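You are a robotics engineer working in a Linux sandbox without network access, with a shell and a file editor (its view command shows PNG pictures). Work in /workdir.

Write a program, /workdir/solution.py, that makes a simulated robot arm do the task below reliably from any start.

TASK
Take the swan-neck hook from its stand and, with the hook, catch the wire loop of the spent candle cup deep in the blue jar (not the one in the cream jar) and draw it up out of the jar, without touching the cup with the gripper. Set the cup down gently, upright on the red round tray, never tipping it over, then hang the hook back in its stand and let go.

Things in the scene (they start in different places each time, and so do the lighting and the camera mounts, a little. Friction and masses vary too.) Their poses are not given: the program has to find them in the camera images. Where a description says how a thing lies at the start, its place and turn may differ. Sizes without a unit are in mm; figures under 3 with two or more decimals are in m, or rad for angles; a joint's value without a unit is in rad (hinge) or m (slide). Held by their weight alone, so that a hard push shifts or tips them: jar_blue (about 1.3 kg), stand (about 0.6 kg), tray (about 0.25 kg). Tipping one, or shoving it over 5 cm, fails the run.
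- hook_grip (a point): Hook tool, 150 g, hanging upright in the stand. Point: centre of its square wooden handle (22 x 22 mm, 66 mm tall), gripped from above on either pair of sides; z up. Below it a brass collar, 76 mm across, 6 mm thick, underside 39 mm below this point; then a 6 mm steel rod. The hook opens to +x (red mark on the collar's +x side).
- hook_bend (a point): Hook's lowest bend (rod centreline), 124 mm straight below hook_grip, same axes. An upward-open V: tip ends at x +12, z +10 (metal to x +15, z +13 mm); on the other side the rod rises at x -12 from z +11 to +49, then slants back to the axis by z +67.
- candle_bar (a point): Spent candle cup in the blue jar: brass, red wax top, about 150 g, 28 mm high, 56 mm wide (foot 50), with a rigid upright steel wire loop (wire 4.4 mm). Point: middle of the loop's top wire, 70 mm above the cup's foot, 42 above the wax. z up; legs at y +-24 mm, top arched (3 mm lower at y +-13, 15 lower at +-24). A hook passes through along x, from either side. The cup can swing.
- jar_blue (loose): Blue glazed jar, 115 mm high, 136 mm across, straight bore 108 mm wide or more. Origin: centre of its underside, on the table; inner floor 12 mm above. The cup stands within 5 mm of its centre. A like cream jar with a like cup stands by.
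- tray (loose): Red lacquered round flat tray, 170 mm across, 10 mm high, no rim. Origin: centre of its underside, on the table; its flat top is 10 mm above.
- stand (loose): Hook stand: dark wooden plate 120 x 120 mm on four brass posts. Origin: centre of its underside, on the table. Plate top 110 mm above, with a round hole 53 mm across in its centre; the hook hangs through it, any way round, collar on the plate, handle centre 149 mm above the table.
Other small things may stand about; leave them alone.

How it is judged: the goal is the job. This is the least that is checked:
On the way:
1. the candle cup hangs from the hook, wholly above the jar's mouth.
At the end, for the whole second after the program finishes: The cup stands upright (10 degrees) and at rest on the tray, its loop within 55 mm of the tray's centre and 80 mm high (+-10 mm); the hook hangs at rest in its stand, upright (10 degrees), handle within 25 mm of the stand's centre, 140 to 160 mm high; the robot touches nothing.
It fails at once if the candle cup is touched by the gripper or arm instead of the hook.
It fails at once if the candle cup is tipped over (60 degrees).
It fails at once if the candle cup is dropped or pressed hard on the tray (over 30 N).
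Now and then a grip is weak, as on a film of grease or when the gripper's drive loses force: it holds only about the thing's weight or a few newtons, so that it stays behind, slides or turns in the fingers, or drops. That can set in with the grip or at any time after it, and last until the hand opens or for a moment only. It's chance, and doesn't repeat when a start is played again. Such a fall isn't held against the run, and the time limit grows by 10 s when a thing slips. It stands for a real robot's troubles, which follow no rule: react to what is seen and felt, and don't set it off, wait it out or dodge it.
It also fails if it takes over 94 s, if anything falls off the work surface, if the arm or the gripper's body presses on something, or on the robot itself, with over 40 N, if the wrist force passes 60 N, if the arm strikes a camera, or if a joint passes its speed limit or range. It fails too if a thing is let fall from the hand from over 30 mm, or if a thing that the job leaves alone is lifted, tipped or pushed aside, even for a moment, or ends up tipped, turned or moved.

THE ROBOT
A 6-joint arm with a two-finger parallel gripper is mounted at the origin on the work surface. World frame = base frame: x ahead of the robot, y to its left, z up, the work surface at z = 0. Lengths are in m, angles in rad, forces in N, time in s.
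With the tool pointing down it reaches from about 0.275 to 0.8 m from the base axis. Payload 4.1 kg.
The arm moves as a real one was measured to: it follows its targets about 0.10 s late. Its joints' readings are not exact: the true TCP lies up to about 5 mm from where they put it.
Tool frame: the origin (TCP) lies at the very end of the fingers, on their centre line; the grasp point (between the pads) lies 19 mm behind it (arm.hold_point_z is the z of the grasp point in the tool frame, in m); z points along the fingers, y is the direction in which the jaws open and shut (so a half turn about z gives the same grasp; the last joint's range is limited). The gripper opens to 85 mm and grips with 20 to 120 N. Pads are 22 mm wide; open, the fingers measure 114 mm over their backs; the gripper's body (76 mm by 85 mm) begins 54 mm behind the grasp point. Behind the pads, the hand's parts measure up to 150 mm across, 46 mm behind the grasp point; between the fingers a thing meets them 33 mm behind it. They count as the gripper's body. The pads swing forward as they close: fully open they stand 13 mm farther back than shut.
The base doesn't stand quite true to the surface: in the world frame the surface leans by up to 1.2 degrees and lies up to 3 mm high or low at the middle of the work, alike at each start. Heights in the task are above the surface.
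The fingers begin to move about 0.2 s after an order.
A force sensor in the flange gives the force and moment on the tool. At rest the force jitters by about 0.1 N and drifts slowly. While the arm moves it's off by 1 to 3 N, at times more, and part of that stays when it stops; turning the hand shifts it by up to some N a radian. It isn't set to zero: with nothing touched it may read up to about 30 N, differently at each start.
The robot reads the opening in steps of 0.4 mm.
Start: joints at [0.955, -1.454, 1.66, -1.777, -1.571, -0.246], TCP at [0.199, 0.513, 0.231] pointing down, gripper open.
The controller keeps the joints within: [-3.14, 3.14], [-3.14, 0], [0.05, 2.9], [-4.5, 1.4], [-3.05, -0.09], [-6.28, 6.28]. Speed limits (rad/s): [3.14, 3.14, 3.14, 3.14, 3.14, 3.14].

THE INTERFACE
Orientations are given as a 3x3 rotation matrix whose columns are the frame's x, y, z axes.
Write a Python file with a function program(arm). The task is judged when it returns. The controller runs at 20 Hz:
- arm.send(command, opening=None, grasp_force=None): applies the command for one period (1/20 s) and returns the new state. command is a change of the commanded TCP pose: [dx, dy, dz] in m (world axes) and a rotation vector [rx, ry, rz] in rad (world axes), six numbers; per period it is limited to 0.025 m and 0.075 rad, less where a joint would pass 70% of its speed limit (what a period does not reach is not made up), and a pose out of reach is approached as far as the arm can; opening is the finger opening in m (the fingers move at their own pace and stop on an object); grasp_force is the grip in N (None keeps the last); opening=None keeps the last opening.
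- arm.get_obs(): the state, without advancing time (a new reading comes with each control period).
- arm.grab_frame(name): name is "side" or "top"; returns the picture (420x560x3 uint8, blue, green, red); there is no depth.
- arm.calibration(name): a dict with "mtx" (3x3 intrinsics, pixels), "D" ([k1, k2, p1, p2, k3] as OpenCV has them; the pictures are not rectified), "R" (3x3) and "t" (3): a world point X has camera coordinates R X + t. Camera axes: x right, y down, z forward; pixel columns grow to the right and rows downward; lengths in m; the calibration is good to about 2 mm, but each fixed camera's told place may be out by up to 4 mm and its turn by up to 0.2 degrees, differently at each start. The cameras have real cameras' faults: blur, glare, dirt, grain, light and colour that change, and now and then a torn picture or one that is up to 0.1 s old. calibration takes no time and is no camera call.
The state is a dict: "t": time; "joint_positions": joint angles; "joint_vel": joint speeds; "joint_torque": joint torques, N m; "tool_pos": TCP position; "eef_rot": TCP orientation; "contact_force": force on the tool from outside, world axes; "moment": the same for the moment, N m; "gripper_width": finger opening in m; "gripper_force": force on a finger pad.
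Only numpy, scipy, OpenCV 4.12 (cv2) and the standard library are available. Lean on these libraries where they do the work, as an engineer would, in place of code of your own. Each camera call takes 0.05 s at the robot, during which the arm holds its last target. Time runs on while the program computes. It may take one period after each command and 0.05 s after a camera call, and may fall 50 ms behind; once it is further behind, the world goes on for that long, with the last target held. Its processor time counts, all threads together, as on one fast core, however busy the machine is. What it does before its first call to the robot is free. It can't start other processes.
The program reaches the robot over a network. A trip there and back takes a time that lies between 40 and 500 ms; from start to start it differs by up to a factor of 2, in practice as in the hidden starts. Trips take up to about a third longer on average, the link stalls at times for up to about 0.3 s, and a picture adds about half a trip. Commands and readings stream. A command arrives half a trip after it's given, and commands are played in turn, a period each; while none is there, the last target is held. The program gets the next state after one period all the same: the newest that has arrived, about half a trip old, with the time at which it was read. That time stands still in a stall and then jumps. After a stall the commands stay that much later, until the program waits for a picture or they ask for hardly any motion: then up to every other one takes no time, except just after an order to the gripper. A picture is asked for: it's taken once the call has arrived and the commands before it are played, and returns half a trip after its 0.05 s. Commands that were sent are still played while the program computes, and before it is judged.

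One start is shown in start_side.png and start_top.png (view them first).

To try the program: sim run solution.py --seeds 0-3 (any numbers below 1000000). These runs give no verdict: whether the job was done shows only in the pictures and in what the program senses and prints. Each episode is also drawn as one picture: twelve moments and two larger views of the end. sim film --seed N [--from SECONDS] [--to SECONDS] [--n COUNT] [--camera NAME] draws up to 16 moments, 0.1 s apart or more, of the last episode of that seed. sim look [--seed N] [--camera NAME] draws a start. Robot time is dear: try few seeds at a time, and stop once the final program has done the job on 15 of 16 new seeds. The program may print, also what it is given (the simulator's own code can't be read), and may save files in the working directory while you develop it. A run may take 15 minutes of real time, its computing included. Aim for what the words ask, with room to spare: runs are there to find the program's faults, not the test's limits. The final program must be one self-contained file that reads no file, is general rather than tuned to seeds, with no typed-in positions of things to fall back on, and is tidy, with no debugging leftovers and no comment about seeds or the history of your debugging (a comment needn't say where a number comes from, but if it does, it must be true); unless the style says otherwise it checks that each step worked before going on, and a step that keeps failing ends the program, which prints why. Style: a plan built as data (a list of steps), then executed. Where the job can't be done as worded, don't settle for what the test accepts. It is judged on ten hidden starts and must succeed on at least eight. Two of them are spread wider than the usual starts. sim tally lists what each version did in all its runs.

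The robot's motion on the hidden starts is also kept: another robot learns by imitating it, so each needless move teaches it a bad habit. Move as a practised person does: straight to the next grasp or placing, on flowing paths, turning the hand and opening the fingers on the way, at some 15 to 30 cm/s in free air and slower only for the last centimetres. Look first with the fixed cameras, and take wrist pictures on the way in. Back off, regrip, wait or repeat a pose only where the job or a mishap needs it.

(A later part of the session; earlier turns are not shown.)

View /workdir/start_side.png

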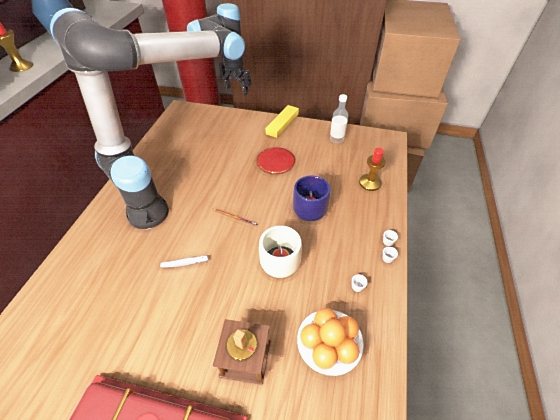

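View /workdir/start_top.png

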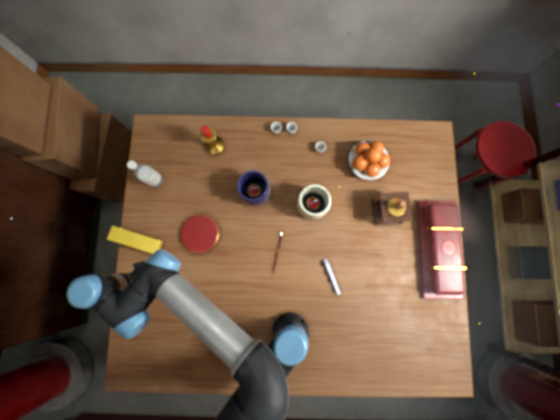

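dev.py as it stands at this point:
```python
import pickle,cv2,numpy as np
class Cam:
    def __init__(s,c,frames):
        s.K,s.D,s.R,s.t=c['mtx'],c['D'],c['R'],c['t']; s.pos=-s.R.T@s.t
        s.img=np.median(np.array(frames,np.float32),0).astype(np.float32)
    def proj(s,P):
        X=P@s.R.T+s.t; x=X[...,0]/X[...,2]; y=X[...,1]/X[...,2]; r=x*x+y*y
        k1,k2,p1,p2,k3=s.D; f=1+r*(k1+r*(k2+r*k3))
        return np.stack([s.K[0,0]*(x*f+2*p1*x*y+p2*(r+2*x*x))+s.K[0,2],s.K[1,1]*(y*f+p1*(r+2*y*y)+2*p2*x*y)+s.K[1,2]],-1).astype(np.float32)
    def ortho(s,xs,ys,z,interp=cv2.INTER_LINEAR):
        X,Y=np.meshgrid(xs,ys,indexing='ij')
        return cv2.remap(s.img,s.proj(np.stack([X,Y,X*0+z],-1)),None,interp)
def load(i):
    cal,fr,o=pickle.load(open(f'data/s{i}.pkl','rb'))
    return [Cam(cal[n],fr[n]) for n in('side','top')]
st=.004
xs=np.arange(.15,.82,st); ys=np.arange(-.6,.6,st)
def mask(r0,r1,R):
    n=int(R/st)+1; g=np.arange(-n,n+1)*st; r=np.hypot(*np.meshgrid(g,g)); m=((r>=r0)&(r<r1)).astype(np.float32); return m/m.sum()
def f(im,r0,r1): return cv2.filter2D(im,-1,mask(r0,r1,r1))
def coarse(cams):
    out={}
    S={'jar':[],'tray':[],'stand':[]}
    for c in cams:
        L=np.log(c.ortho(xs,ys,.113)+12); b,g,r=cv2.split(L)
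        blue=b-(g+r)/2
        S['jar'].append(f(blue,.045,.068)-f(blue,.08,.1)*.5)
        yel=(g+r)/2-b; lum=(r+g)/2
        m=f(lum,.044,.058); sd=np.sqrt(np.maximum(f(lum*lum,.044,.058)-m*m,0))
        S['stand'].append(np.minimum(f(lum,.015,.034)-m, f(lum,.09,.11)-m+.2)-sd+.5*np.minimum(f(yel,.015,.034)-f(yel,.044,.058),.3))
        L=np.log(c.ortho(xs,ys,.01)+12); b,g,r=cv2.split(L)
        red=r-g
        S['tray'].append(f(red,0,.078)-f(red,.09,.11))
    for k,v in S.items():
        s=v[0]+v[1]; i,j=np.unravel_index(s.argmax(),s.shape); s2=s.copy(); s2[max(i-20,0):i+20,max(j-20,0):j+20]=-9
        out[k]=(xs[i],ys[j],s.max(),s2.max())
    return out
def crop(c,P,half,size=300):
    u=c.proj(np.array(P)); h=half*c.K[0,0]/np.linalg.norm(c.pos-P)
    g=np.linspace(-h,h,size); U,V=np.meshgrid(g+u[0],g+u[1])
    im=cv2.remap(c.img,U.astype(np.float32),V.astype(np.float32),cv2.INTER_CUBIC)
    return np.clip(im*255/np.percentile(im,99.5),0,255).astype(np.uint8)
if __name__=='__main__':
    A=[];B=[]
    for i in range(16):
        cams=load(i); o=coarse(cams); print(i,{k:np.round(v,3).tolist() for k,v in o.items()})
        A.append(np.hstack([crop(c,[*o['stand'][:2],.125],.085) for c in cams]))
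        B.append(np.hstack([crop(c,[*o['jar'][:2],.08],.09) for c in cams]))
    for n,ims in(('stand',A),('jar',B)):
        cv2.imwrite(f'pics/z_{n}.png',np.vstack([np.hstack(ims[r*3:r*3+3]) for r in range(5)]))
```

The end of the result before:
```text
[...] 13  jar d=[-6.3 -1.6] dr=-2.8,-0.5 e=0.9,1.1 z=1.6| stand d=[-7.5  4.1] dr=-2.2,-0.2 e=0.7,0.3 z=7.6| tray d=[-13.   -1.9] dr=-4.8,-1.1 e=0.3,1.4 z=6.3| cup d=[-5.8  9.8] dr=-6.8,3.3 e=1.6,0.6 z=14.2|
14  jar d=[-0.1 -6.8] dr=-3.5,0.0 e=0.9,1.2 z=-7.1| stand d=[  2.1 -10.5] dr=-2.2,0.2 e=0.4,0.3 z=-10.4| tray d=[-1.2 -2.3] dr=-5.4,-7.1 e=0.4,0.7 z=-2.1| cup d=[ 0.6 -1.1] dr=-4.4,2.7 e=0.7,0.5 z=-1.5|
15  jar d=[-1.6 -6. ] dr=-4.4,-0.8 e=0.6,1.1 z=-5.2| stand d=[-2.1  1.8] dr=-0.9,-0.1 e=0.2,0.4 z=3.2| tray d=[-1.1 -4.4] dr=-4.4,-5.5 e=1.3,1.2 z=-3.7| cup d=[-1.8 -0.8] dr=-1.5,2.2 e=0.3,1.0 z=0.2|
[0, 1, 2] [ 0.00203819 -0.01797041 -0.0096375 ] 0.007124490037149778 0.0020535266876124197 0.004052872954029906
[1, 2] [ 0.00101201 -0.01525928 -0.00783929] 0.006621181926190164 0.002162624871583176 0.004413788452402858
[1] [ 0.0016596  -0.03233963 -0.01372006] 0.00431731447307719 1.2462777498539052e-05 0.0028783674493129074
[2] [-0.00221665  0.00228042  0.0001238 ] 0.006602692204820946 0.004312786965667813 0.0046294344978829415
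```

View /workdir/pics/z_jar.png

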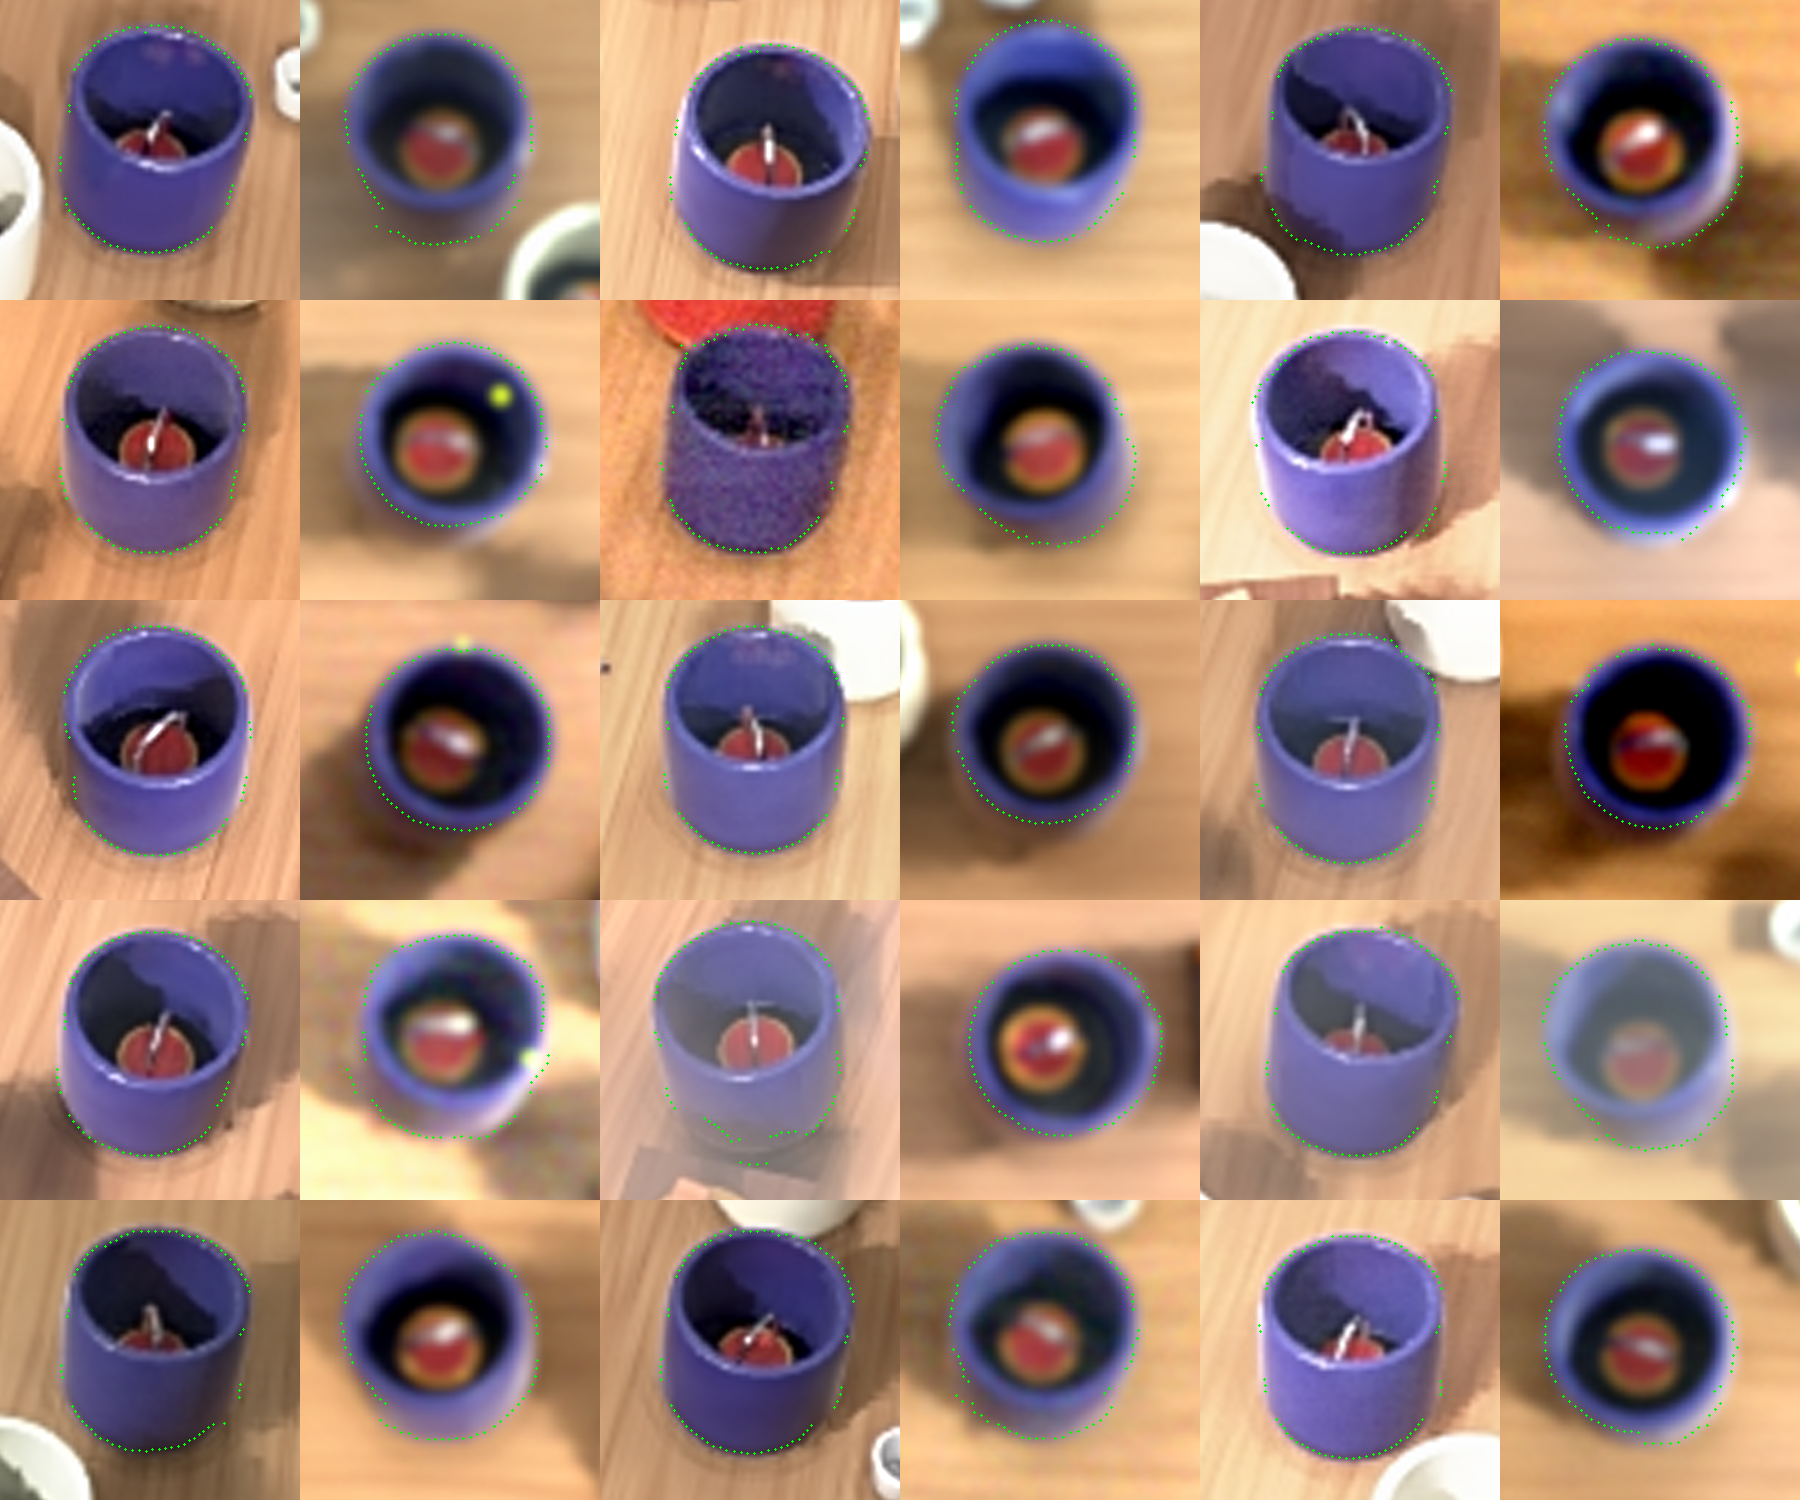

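```bash
cd /workdir; cat > probe.py <<'E'
import numpy as np, pickle, sys
sys.path.insert(0,'/workdir')
exec(open('/workdir/dev.py').read().split("if __name__")[0])
def program(arm):
    cams=[Cam(arm.calibration(n),[arm.grab_frame(n) for _ in range(2)]) for n in('side','top')]
    o=coarse(cams); s=arm.get_obs(); cur=[s['tool_pos'].copy()]; log=[]
    def step(d):
        cur[0]=cur[0]+d; s=arm.send([*d,0,0,0],opening=0.0,grasp_force=20); log.append((cur[0].copy(),s)); return s
    def go(p,v=.3):
        d=np.array(p)-cur[0]; n=int(np.linalg.norm(d)/v*20*1.5)+6; u=np.linspace(0,1,n+1); w=np.diff(3*u**2-2*u**3)
        for k in w: step(d*k)
    cand=[(.28,.3),(.34,.14),(.55,.25),(.56,.42),(.36,-.04),(.58,-.26),(.3,-.3),(.56,-.33)]
    pts=[p for p in cand if all(np.hypot(p[0]-v[0],p[1]-v[1])>.175 for v in o.values())]
    for p in pts:
        go([*p,.23]); go([*p,.018])
        for _ in range(8): s=step(np.zeros(3))
        f0=s['contact_force'][2]; tr=[]
        for _ in range(90):
            s=step(np.array([0,0,-.0004])); tr.append((s['tool_pos'][2],s['contact_force'][2]-f0))
            if tr[-1][1]>4: break
        for _ in range(4): s=step(np.array([0,0,.0006])); tr.append((s['tool_pos'][2],s['contact_force'][2]-f0))
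        print(p,[(round(a*1e3,1),round(b,1)) for a,b in np.array(tr[-8:]).tolist()],s['gripper_width'])
        go([*p,.23])
    pickle.dump(log,open('data/probe.pkl','wb'))
E
sim run probe.py --seeds 12-13; sim run probe.py --seeds 7
```

```text
seed 12: stopped at 28.01 s: the force at the wrist passed 60 N (28.01 s)
  peaks (forces smoothed over 0.04 s; joint_speed as a share of its limit): {'wrist_N': 60.56, 'joint_speed': 0.27}
  printed:
    (0.28, 0.3) [(2.4, -0.4), (2.0, 0.1), (1.6, -0.2), (1.3, 13.4), (1.1, 31.7), (1.0, 44.5), (1.1, 33.3), (1.3, 13.5)] 0.0
    (0.34, 0.14) [(2.4, 0.4), (2.0, 0.5), (1.6, 0.6), (1.3, 21.5), (1.2, 42.2), (1.1, 58.2), (1.2, 46.5), (1.3, 22.1)] 0.0
    (0.55, 0.25) [(-2.2, 0.3), (-2.6, 0.6), (-3.1, 1.1), (-3.5, 4.4), (-3.6, 13.0), (-3.7, 20.0), (-3.6, 17.8), (-3.5, 9.0)] 0.0
seed 13: stopped at 6.91 s: the force at the wrist passed 60 N (6.91 s)
  peaks (forces smoothed over 0.04 s; joint_speed as a share of its limit): {'wrist_N': 61.08, 'joint_speed': 0.25}
seed 12 drawn, picture: /workdir/pics/film_19_12.png
seed 13 drawn, picture: /workdir/pics/film_19_13.png
2 run
seed 7: stopped at 13.02 s: the force at the wrist passed 60 N (13.02 s)
  peaks (forces smoothed over 0.04 s; joint_speed as a share of its limit): {'wrist_N': 60.4, 'joint_speed': 0.25}
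  printed:
    (0.28, 0.3) [(2.4, 0.7), (2.0, 0.5), (1.6, 0.4), (1.3, 14.5), (1.1, 32.8), (1.0, 45.6), (1.1, 34.5), (1.3, 14.2)] 0.0
seed 7 drawn, picture: /workdir/pics/film_20_7.png
1 run
```

```bash
cd /workdir; sed -i 's/cand=.*/cand=[(.36,-.04),(.58,-.26),(.28,-.25),(.56,-.33),(.62,.36)]/; s/go(\[\*p,.018\])/go([*p,.02]); go([*p,.0036-.0196*(p[0]-.5)-.008*p[1]],.04)/; s/-.0004\]/-.0001]/; s/>4: break/>3: break/' probe.py; sim run probe.py --seeds 0
```

```text
seed 0: ran (47.59 s)
  peaks (forces smoothed over 0.04 s; joint_speed as a share of its limit): {'wrist_N': 14.05, 'joint_speed': 0.27}
  printed:
    (0.36, -0.04) [(2.6, 0.5), (2.5, 0.2), (2.4, 2.1), (2.3, 6.0), (2.3, 10.1), (2.3, 14.9), (2.3, 7.8), (2.6, 0.1)] 0.0
    (0.58, -0.26) [(-0.4, 0.2), (-0.5, 0.7), (-0.5, 2.1), (-0.5, 3.1), (-0.6, 4.9), (-0.6, 5.9), (-0.5, 2.7), (-0.4, -0.6)] 0.0
    (0.28, -0.25) [(5.4, -0.1), (5.4, -0.3), (5.2, 1.1), (5.2, 4.7), (5.1, 9.4), (5.1, 13.5), (5.2, 6.4), (5.4, 0.6)] 0.0
    (0.56, -0.33) [(0.5, 0.3), (0.4, 0.8), (0.3, 2.3), (0.3, 3.9), (0.3, 5.0), (0.2, 6.5), (0.2, 7.1), (0.3, 2.0)] 0.0
    (0.62, 0.36) [(-5.4, 0.5), (-5.4, 1.7), (-5.5, 2.6), (-5.5, 4.1), (-5.5, 5.3), (-5.6, 6.0), (-5.5, 4.4), (-5.3, 0.2)] 0.0
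seed 0 drawn, picture: /workdir/pics/film_21_0.png
1 run
```

```bash
cd /workdir; python3 -c "
import numpy as np
P=np.array([(0.28,.3,1.5),(0.34,.14,1.55),(0.55,.25,-3.3),(0.36,-.04,2.45),(0.58,-.26,-0.4),(0.28,-.25,5.25),(0.56,-.33,0.4),(0.62,.36,-5.3)])
A=np.c_[np.ones(8),P[:,:2]];x=np.linalg.lstsq(A,P[:,2])[0];print(x,A@x-P[:,2])"
cat > p_vision.py <<'E'
"""Lift the candle cup out of the blue jar with the hook, set it on the tray, hang the hook up.

All positions are in the table frame: the world frame, leaned so that z is the height above the
work surface. Lengths are in m, angles in rad.
"""
from dataclasses import dataclass, field

import cv2
import numpy as np
from scipy.ndimage import gaussian_filter1d, uniform_filter1d
from scipy.optimize import least_squares
from scipy.spatial.transform import Rotation

cv2.setNumThreads(1)

# The work surface in the world frame, measured by touching it with the fingertips.
TABLE_ORIGIN = np.array([0.0, 0.0, 0.0087])
TABLE_AXES = Rotation.from_rotvec([-0.0068, 0.0184, 0.0]).as_matrix()

# Sizes of the things.
PLATE_Z, GRIP_Z = 0.110, 0.149
COLLAR_R, COLLAR_THICK, HANDLE_WIDTH, HANDLE_TALL = 0.038, 0.006, 0.022, 0.066
GRIP_TO_COLLAR, GRIP_TO_BEND = 0.039, 0.124
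JAR_Z, JAR_FLOOR_Z, JAR_BORE_R = 0.115, 0.012, 0.054
CUP_R, CUP_TALL, LOOP_TALL = 0.028, 0.028, 0.070
TRAY_Z, TRAY_R = 0.010, 0.085
# Round things as (height, radius) pairs.
JAR_PROFILE = [(0.0, 0.058), (0.03, 0.067), (0.07, 0.067), (JAR_Z, 0.061)]
COLLAR_PROFILE = [(0.003, COLLAR_R), (COLLAR_THICK, COLLAR_R)]
WAX_PROFILE = [(CUP_TALL, CUP_R)]
# The loop's arch as (sideways, height above the cup's foot) pairs.
ARCH = np.array([(-0.024, 0.055), (-0.013, 0.067), (0.0, LOOP_TALL), (0.013, 0.067), (0.024, 0.055)])

UP = np.array([0.0, 0.0, 1.0])


class StepFailed(Exception):
    """A step did not have the effect it should have."""


def heading(yaw):
    return np.stack([np.cos(yaw), np.sin(yaw), np.zeros_like(yaw)], axis=-1)


def at(place, z):
    return np.array([place[0], place[1], z])


def wrap(angle, period=2 * np.pi):
    return (angle + period / 2) % period - period / 2


# ---------------------------------------------------------------------------------- seeing

class View:
    """A picture from one fixed camera, with its calibration in the table frame."""

    def __init__(self, calibration, frames):
        self.mtx, self.dist = calibration["mtx"], calibration["D"]
        self.rot = calibration["R"] @ TABLE_AXES
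        self.shift = calibration["R"] @ TABLE_ORIGIN + calibration["t"]
        self.eye = -self.rot.T @ self.shift
        self.image = np.median(frames, axis=0).astype(np.float32) + 12

    def pixels(self, points):
        uv, _ = cv2.projectPoints(points.reshape(-1, 3), cv2.Rodrigues(self.rot)[0], self.shift,
                                  self.mtx, self.dist)
        return uv.reshape(points.shape[:-1] + (2,)).astype(np.float32)

    def sample(self, image, points):
        """The values of an image at a two-dimensional array of points."""
        return cv2.remap(image, self.pixels(points), None, cv2.INTER_CUBIC)

    def plan(self, corner, shape, cell):
        """The picture drawn on the level plane through corner: rows along x, columns along y."""
        to_camera = np.column_stack([self.rot[:, 1] * cell, self.rot[:, 0] * cell,
                                     self.rot @ corner + self.shift])
        maps = cv2.initUndistortRectifyMap(self.mtx, self.dist, np.linalg.inv(to_camera), np.eye(3),
                                           shape[::-1], cv2.CV_32FC1)
        return cv2.remap(self.image, *maps, cv2.INTER_LINEAR, borderMode=cv2.BORDER_REPLICATE)

    def slide(self, points, z):
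        """The points moved along their lines of sight to the height z."""
        rays = points - self.eye
        return self.eye + rays * (z - self.eye[2]) / rays[..., 2:]


def blueness(image):
    blue, _, red = cv2.split(image)
    return (blue - red) / (blue + red)


def redness(image):
    _, green, red = cv2.split(image)
    return (red - green) / (red + green)


def brassiness(image):
    blue, green, red = cv2.split(image)
    return green + red - blue


def warmth(image):
    blue, _, red = cv2.split(image)
    return red - blue


def ring_mean(image, inner, outer, cell):
    """The mean of a plan image over a ring about each of its cells."""
    steps = np.arange(-int(outer / cell), int(outer / cell) + 1) * cell
    radius = np.hypot(*np.meshgrid(steps, steps))
    ring = ((radius >= inner) & (radius < outer)).astype(np.float32)
    return cv2.filter2D(image, -1, ring / ring.sum())


def jar_score(plan, cell):
    blue, green, red = cv2.split(np.log(plan))
    tint = blue - (green + red) / 2
    return ring_mean(tint, 0.045, 0.068, cell) - 0.5 * ring_mean(tint, 0.08, 0.10, cell)


def tray_score(plan, cell):
    """A red disc with nothing red around it."""
    _, green, red = cv2.split(np.log(plan))
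    tint = red - green
    around = ring_mean(tint, 0.09, 0.11, cell)
    return np.minimum(ring_mean(tint, 0.0, 0.05, cell), ring_mean(tint, 0.05, 0.078, cell)) - around


def stand_score(plan, cell):
    """A bright yellow disc on an evenly dark plate."""
    blue, green, red = cv2.split(np.log(plan))
    light = (green + red) / 2
    collar, plate, table = (0.015, 0.034, cell), (0.044, 0.058, cell), (0.09, 0.11, cell)
    dark = ring_mean(light, *plate)
    uneven = np.sqrt(np.maximum(ring_mean(light ** 2, *plate) - dark ** 2, 0))
    yellow = ring_mean(light - blue, *collar) - ring_mean(light - blue, *plate)
    contrast = np.minimum(ring_mean(light, *collar), ring_mean(light, *table) + 0.2) - dark
    return contrast - uneven + 0.5 * np.minimum(yellow, 0.3)


def search(views, name, score, z, least):
    """The place within the arm's reach where the views together score best at the height z."""
    cell, corner, shape = 0.004, np.array([0.05, -0.72, z]), (210, 360)
    total = sum(score(view.plan(corner, shape, cell), cell) for view in views)
    places = corner[:2] + cell * np.indices(shape).transpose(1, 2, 0)
    reach = np.linalg.norm(places, axis=-1)
    total[(reach < 0.26) | (reach > 0.84)] = -np.inf
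    best = np.unravel_index(total.argmax(), shape)
    if total[best] < least:
        raise StepFailed(f"the {name} is not to be seen")
    return places[best]


def fit_outline(view, feature, base, profile, reach=0.010, arc=np.pi):
    """Where a round thing near base stands, from the edge at which feature falls off around it.

    Only the part of the outline within arc of the direction to the camera is used.
    """
    base = np.array(base, float)
    heights, radii = np.array(profile).T
    level = base[2] + heights.mean()
    toward = view.eye - base
    normals = heading(np.arctan2(toward[1], toward[0]) + np.linspace(-arc, arc, 60, endpoint=False))
    offsets = np.arange(-reach, reach, 0.0005)
    image = feature(view.image)
    for _ in range(2):
        centres = view.slide(base + heights[:, None] * UP, level)
        sizes = radii * (view.eye[2] - level) / (view.eye[2] - base[2] - heights)
        outer = (normals @ centres.T + sizes).argmax(axis=1)
        rays = centres[outer, None] + (sizes[outer, None] + offsets)[..., None] * normals[:, None]
        fall = -gaussian_filter1d(view.sample(image, rays), 3, axis=1, order=1, mode="nearest")
        edge = offsets[fall.argmax(axis=1)] * 1e3
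        weight = np.clip(fall.max(axis=1) / (abs(np.median(fall.max(axis=1))) + 1e-9), 0, 1)
        fit = least_squares(lambda x: np.append(weight * (normals[:, :2] @ x[:2] + x[2] - edge), x[2]),
                            np.zeros(3), loss="cauchy")
        base[:2] += fit.x[:2] / 1e3
    return base


def fuse(views, points):
    """The place at the points' height that lies nearest to each view's line of sight."""
    rays = [(point - view.eye) / np.linalg.norm(point - view.eye) for view, point in zip(views, points)]
    weights = [np.eye(2) - np.outer(ray[:2], ray[:2]) for ray in rays]
    return np.linalg.solve(sum(weights), sum(w @ point[:2] for w, point in zip(weights, points)))


def mark_yaw(views, collars):
    """The direction of the red mark on the collar; collars are its underside as each view has it."""
    yaws = np.radians(np.arange(-180, 180, 2.0))
    spokes = heading(yaws)[:, None] * np.linspace(0.024, 0.033, 5)[:, None]
    total = np.zeros(len(yaws))
    for view, collar in zip(views, collars):
        centre = collar + COLLAR_THICK * UP
        tint = view.sample(redness(view.image), centre + spokes).mean(axis=1)
        tint = gaussian_filter1d(tint, 2, mode="wrap")
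        peak = tint - np.maximum(np.roll(tint, 12), np.roll(tint, -12))
        handle = view.slide(centre + HANDLE_TALL * UP, centre[2]) - centre
        along = np.clip(spokes[:, 2] @ handle / (handle @ handle), 0, 1)
        clear = np.linalg.norm(spokes[:, 2] - along[:, None] * handle, axis=1)
        total += np.maximum(peak, 0) * np.clip((clear - 0.010) / 0.008, 0, 1)
    if total.max() < 0.02:
        raise StepFailed("the hook's red mark is not to be seen")
    return yaws[total.argmax()]


def loop_yaw(views, feet, slacks):
    """The direction through the loop of the cup in the jar, from the bright ridge of its wire."""
    yaws = np.radians(np.arange(-90, 90, 3.0))
    side = np.linspace(-0.021, 0.021, 15)
    arch = (heading(yaws + np.pi / 2)[:, None] * side[:, None]
            + np.interp(side, *ARCH.T)[:, None] * UP)
    total = np.zeros(len(yaws))
    for view, foot, slack in zip(views, feet, slacks):
        steel = np.log(view.image[..., :2].min(axis=2) + 20)
        ridge = cv2.GaussianBlur(steel, (0, 0), 0.6) - cv2.GaussianBlur(steel, (0, 0), 2.0)
        wire = view.pixels(foot + arch)
        in_mouth = np.linalg.norm((view.slide(foot + arch, JAR_Z) - foot)[..., :2], axis=-1) < JAR_BORE_R - 0.003
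        shifts = np.linspace(-slack, slack, 7, dtype=np.float32)
        scores = [(cv2.remap(ridge, wire + np.float32([du, dv]), None, cv2.INTER_CUBIC) * in_mouth).mean(axis=1)
                  for du in shifts for dv in shifts]
        total += np.max(scores, axis=0)
    return yaws[gaussian_filter1d(total, 1.5, mode="wrap").argmax()]
E
cat > t_vis.py <<'E'
import pickle,time,sys
from p_vision import *
def load(i,n=3):
    cal,fr,o=pickle.load(open(f'data/s{i}.pkl','rb'))
    return [View(cal[k],fr[k][:n]) for k in('side','top')]
def crop(c,P,half,lines=(),size=300):
    P=np.array(P);u=c.pixels(P[None])[0]; h=half*c.mtx[0,0]/np.linalg.norm(c.eye-P)
    g=np.linspace(-h,h,size); U,V=np.meshgrid(g+u[0],g+u[1])
    im=cv2.remap(c.image-12,U.astype(np.float32),V.astype(np.float32),cv2.INTER_CUBIC)
    im=np.clip(im*255/np.percentile(im,99.5),0,255).astype(np.uint8)
    for L in lines:
        for q in (c.pixels(np.array(L))-u)/h*(size-1)/2+(size-1)/2: cv2.circle(im,tuple(int(v) for v in q.round()),1,(0,255,0),-1)
    return im
ring=lambda c,r: c+r*heading(np.linspace(0,6.28,30))
if __name__=='__main__':
  A=[];B=[]
  for i in range(16):
    V=load(i); t=time.process_time(); side,top=V
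    st=search(V,'stand',stand_score,.113,.1); jar=search(V,'jar',jar_score,.113,.1); tr=search(V,'tray',tray_score,.01,.1)
    col=[fit_outline(v,brassiness,at(st,PLATE_Z),COLLAR_PROFILE) for v in V]
    my=mark_yaw(V,col)
    js=fit_outline(side,blueness,at(jar,0),JAR_PROFILE,.014)
    ct=fit_outline(top,warmth,at(jar,JAR_FLOOR_Z),WAX_PROFILE,.014)
    feet=[at(js,JAR_FLOOR_Z),ct]
    ly=loop_yaw(V,feet,[1.5,.3])
    print(i,'%.2fs'%(time.process_time()-t),'col d',((col[0]-col[1])*1e3).round(1)[:2],'cup d',((feet[0]-feet[1])*1e3).round(1)[:2],'mark',[round(np.degrees(x)) for x in(my,mark_yaw(V[:1],col[:1]),mark_yaw(V[1:],col[1:]))],'loop',[round(np.degrees(x)) for x in(ly,loop_yaw(V[:1],feet[:1],[1.5]),loop_yaw(V[1:],feet[1:],[.3]))])
    A.append(np.hstack([crop(v,c+.01*UP,.06,[ring(c+.006*UP,.038),[c+.006*UP+r*heading(my) for r in np.linspace(.02,.05,6)]]) for v,c in zip(V,col)]))
    B.append(np.hstack([crop(v,c+.05*UP,.06,[ring(c+.028*UP,.028),c+heading(ly+np.pi/2)*ARCH[:,:1]+ARCH[:,1:]*UP]) for v,c in zip(V,feet)]))
  for n,v in(('stand',A),('jar',B)): cv2.imwrite(f'pics/z_{n}.png',np.vstack([np.hstack(v[r*3:r*3+3]) for r in range(5)]))
E
python3 t_vis.py
```

View /workdir/pics/z_jar.png

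View /workdir/pics/z_stand.png

```text
[  8.96188092 -19.16054093  -6.71715406] [ 0.08178324 -0.04310457  0.04429489 -0.11722766 -0.00477277  0.02621797
  0.04863883 -0.03582992]
0 0.15s col d [-6.2  1.4] cup d [-6.7  4.2] mark [26, 24, 28] loop [-18, -18, -21]
Traceback (most recent call last):
  File "/workdir/t_vis.py", line 26, in <module>
    print(i,'%.2fs'%(time.process_time()-t),'col d',((col[0]-col[1])*1e3).round(1)[:2],'cup d',((feet[0]-feet[1])*1e3).round(1)[:2],'mark',[round(np.degrees(x)) for x in(my,mark_yaw(V[:1],col[:1]),mark_yaw(V[1:],col[1:]))],'loop',[round(np.degrees(x)) for x in(ly,loop_yaw(V[:1],feet[:1],[1.5]),loop_yaw(V[1:],feet[1:],[.3]))])
                                                                                                                                                                                                     ~~~~~~~~^^^^^^^^^^^^^^^
  File "/workdir/p_vision.py", line 203, in mark_yaw
    raise StepFailed("the hook's red mark is not to be seen")
p_vision.StepFailed: the hook's red mark is not to be seen
```

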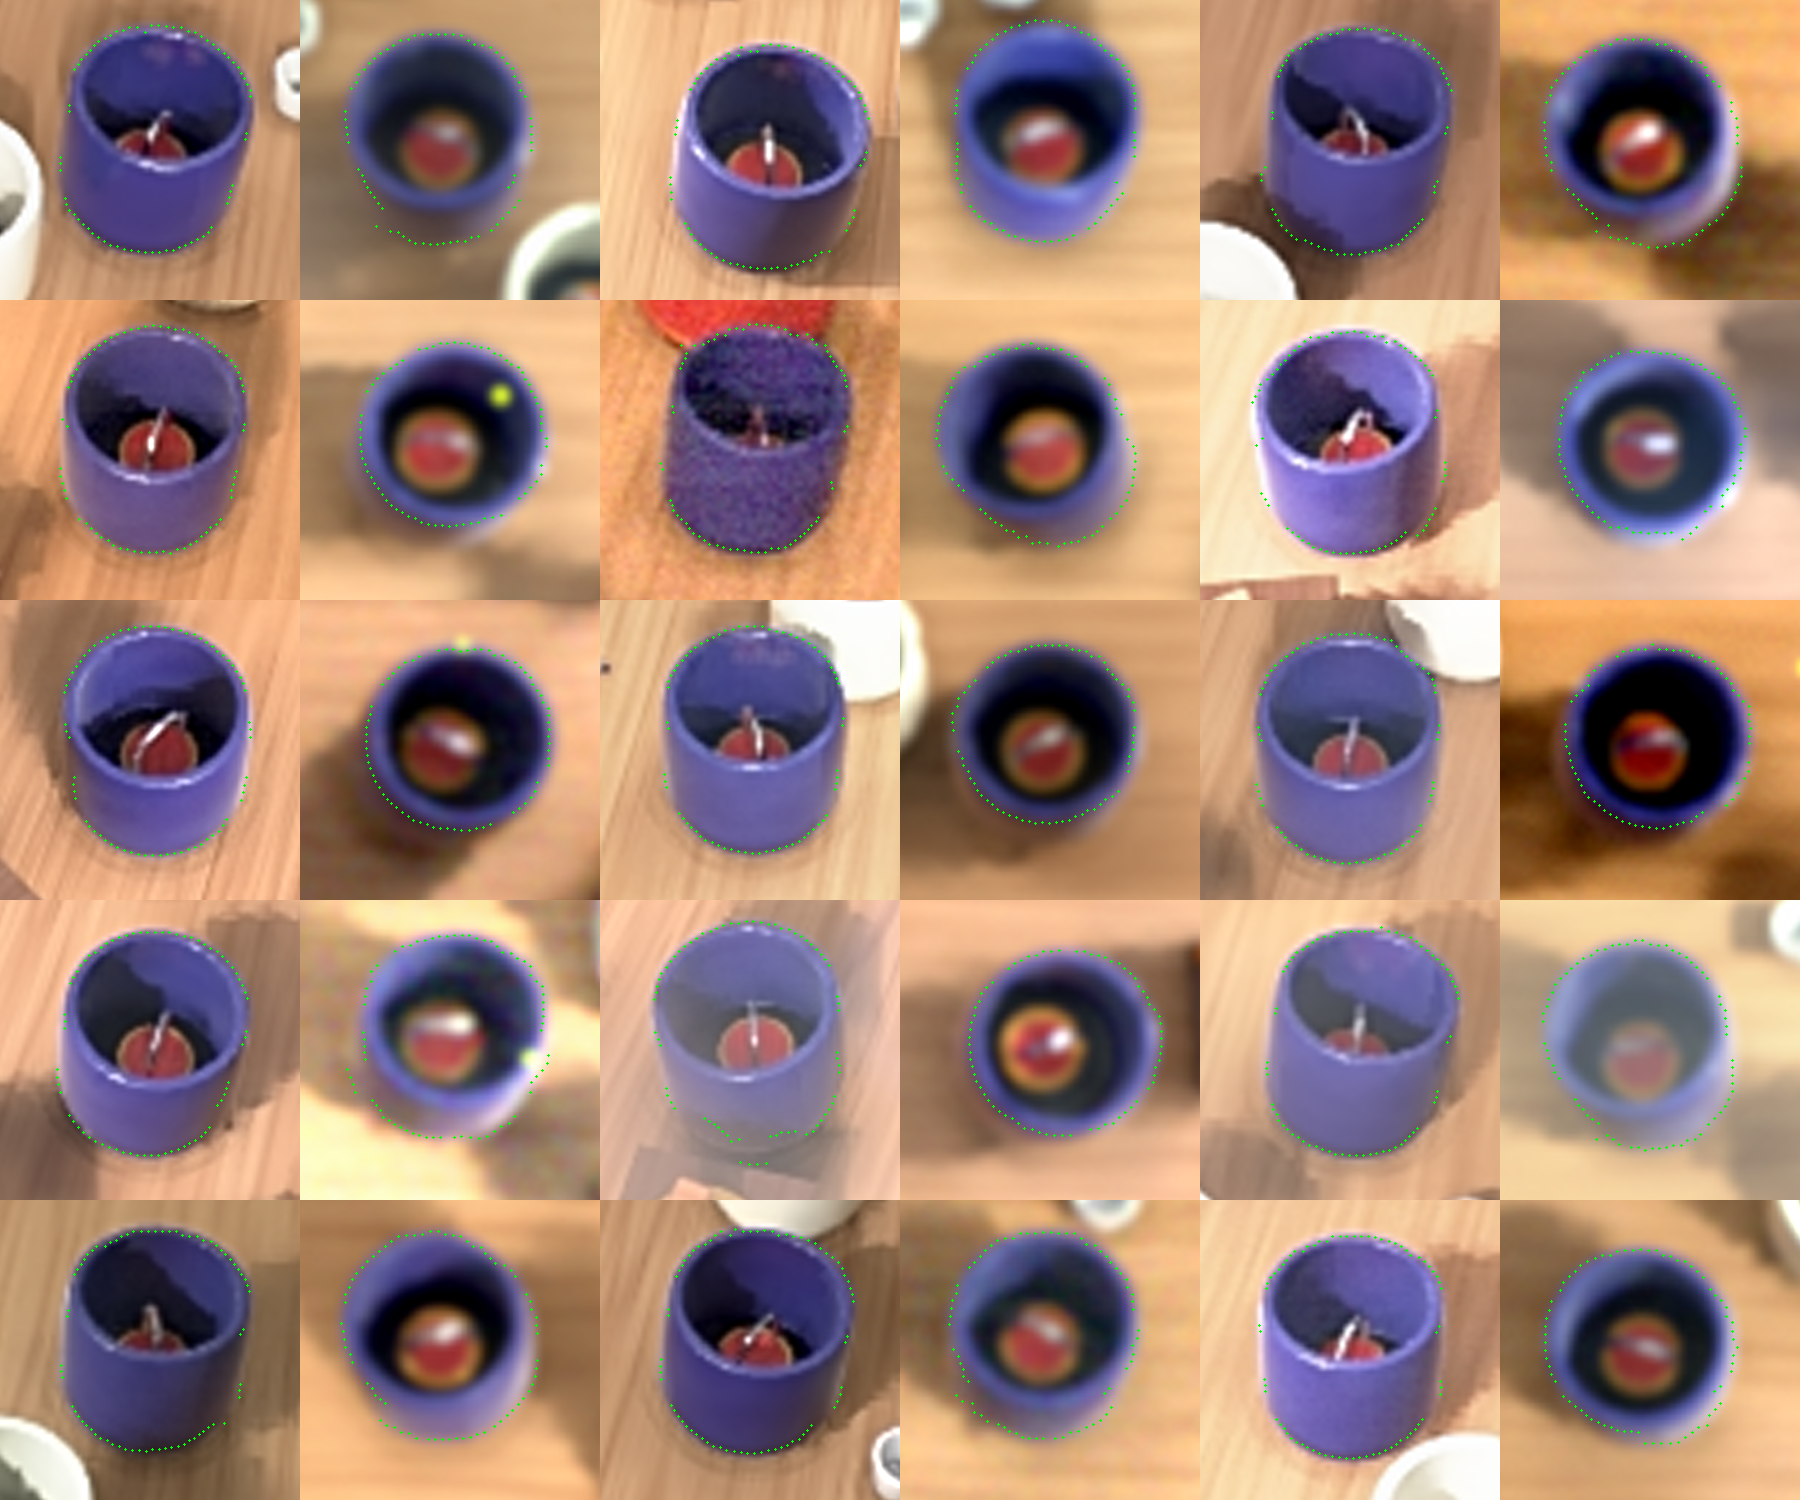

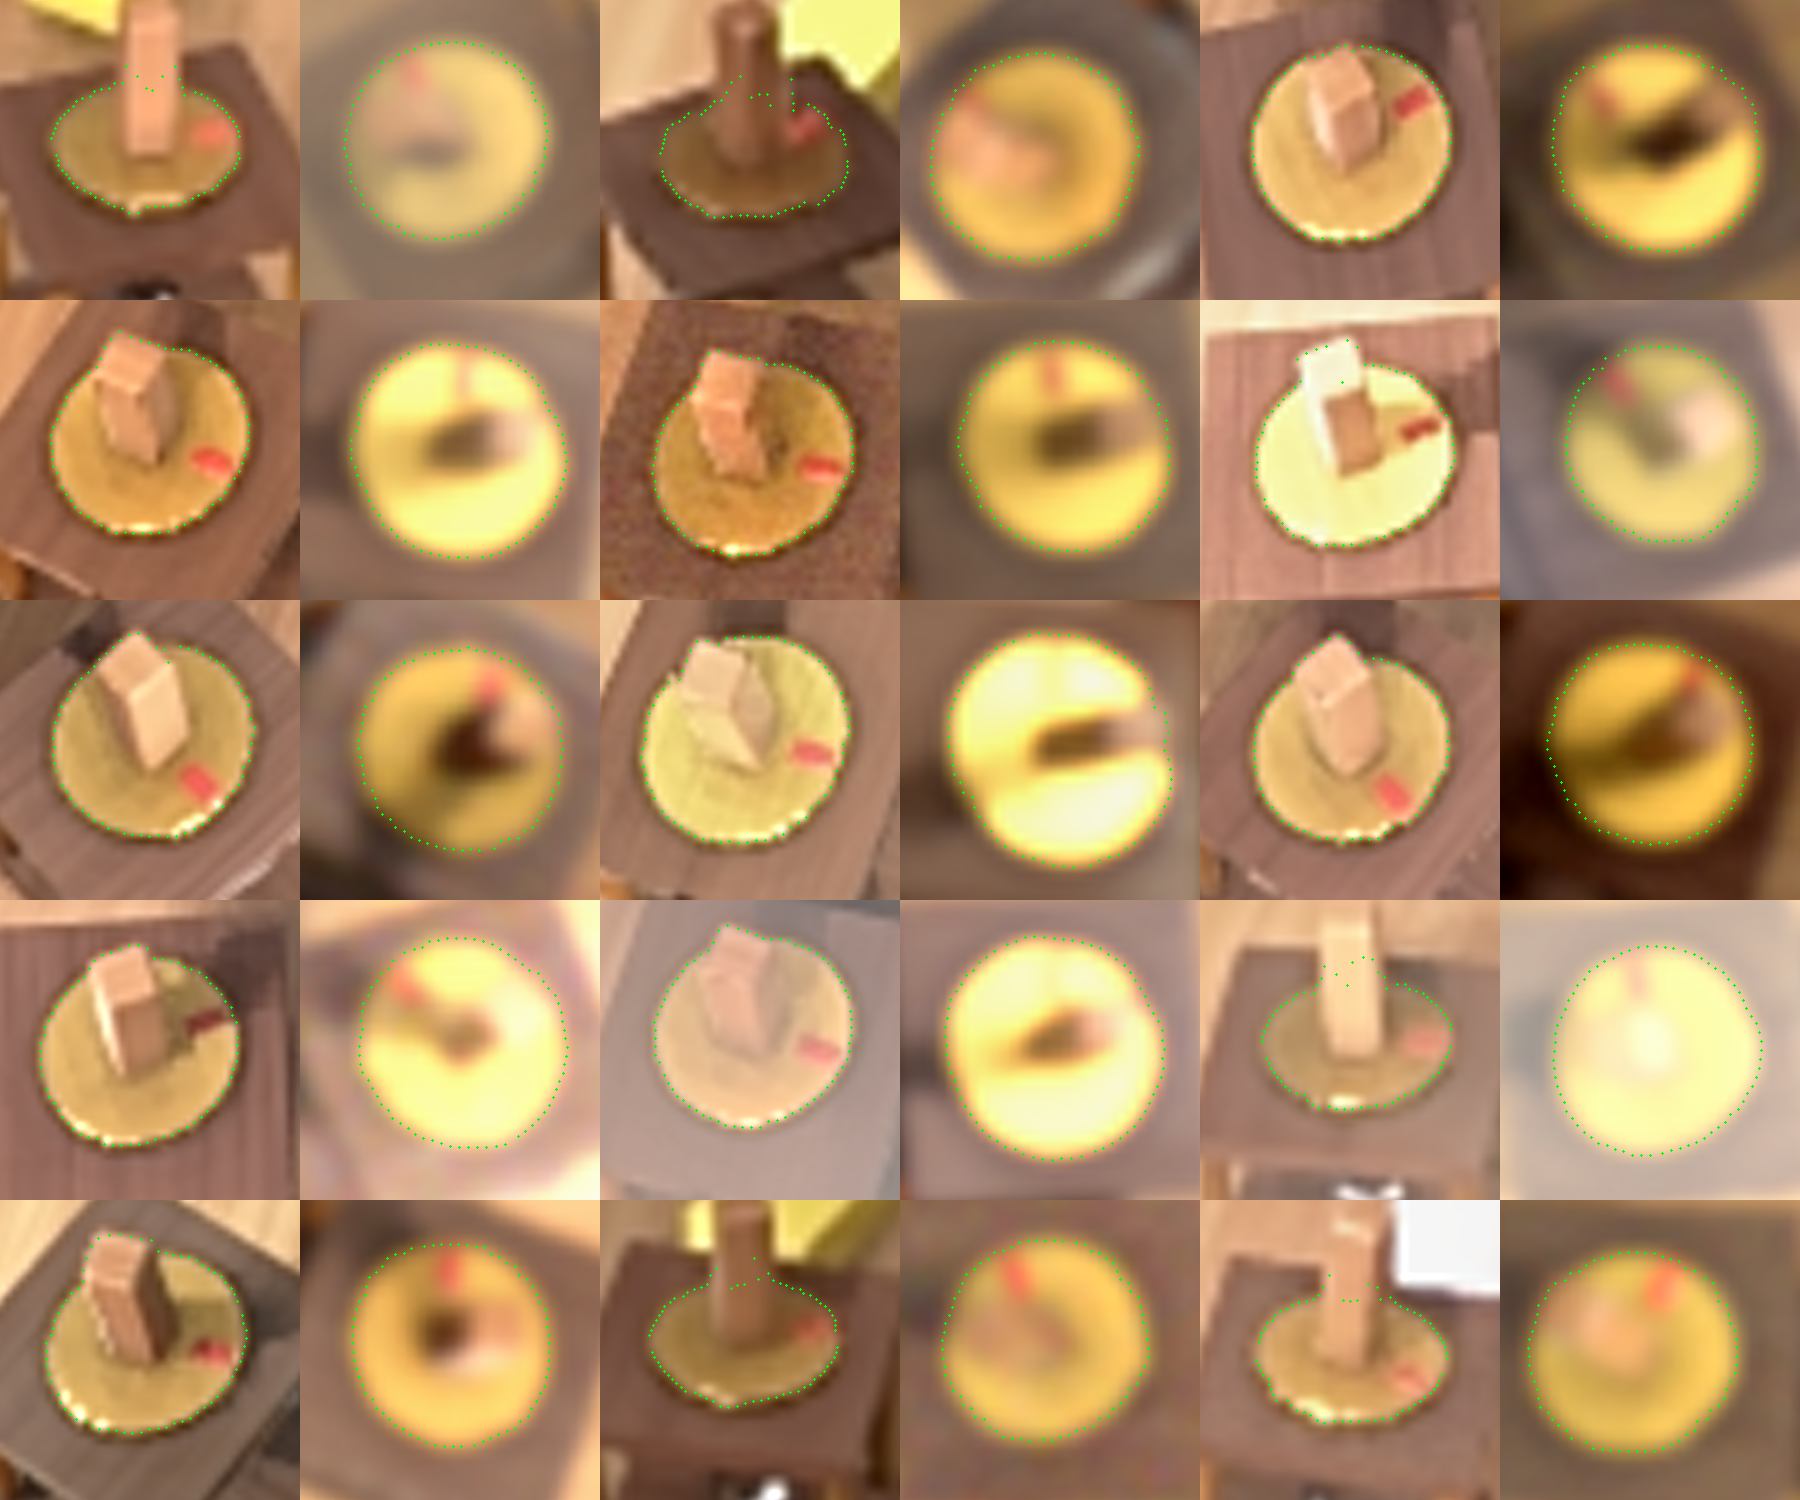

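```bash
cd /workdir; sed -i 's/\[0.0, 0.0, 0.0087\]/[0.0, 0.0, 0.009]/; s/\[-0.0068, 0.0184, 0.0\]/[-0.0067, 0.0192, 0.0]/' p_vision.py
sed -i 's/^ring=/def tr_(f,*a):\n    try: return f(*a)\n    except StepFailed: return 17.436\nring=/; s/mark_yaw(V\[:1\]/tr_(mark_yaw,V[:1]/; s/mark_yaw(V\[1:\]/tr_(mark_yaw,V[1:]/' t_vis.py; python3 t_vis.py
```

View /workdir/pics/z_jar.png

```text
0 0.13s col d [-6.2  1.5] cup d [-6.6  4.4] mark [26, 24, 28] loop [-18, -18, -21]
1 0.14s col d [ 4.9 -9.4] cup d [ 4.2 -9.3] mark [50, 52, 999] loop [9, 9, 12]
2 0.13s col d [-0.4  4.1] cup d [1.2 0.7] mark [48, 48, 52] loop [30, 27, 33]
3 0.13s col d [0.4 4.8] cup d [-1.4 -1.4] mark [-6, -8, -4] loop [-3, -3, -9]
4 0.14s col d [2.8 0.5] cup d [-4.5  5.7] mark [8, 8, 10] loop [21, 21, 18]
5 0.14s col d [1.3 0.9] cup d [-3.7 -1.6] mark [36, 36, 36] loop [-9, -9, -9]
6 0.14s col d [0.6 6.1] cup d [-0.7  2.4] mark [-28, -28, -28] loop [-27, -27, -27]
7 0.14s col d [-1.6  4.2] cup d [0.4 1.4] mark [-2, -2, 114] loop [27, 27, 30]
8 0.13s col d [-1.4 -0.5] cup d [-3.6 -1. ] mark [-32, -34, -30] loop [3, 3, 3]
9 0.13s col d [-5.6  2.6] cup d [-10.3   0.5] mark [42, 40, 44] loop [-3, -3, 0]
10 0.14s col d [-1.2  7.3] cup d [-3.8  4.5] mark [-4, -4, 102] loop [24, 24, 27]
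11 0.13s col d [2.7 5.2] cup d [8.5 1.5] mark [14, 12, 16] loop [3, 3, 12]
12 0.13s col d [-3.1  0.3] cup d [-5.   0.4] mark [0, 0, 2] loop [15, 15, 15]
13 0.13s col d [-7.4  2.9] cup d [-6.9  2.3] mark [26, 26, 24] loop [-24, -24, -30]
14 0.13s col d [ 1.  -7.9] cup d [ 2.2 -5.4] mark [-22, -22, -22] loop [-6, -6, -15]
15 0.14s col d [-1.7  0.7] cup d [0.2 0.9] mark [44, 44, 44] loop [-36, -36, -39]
```

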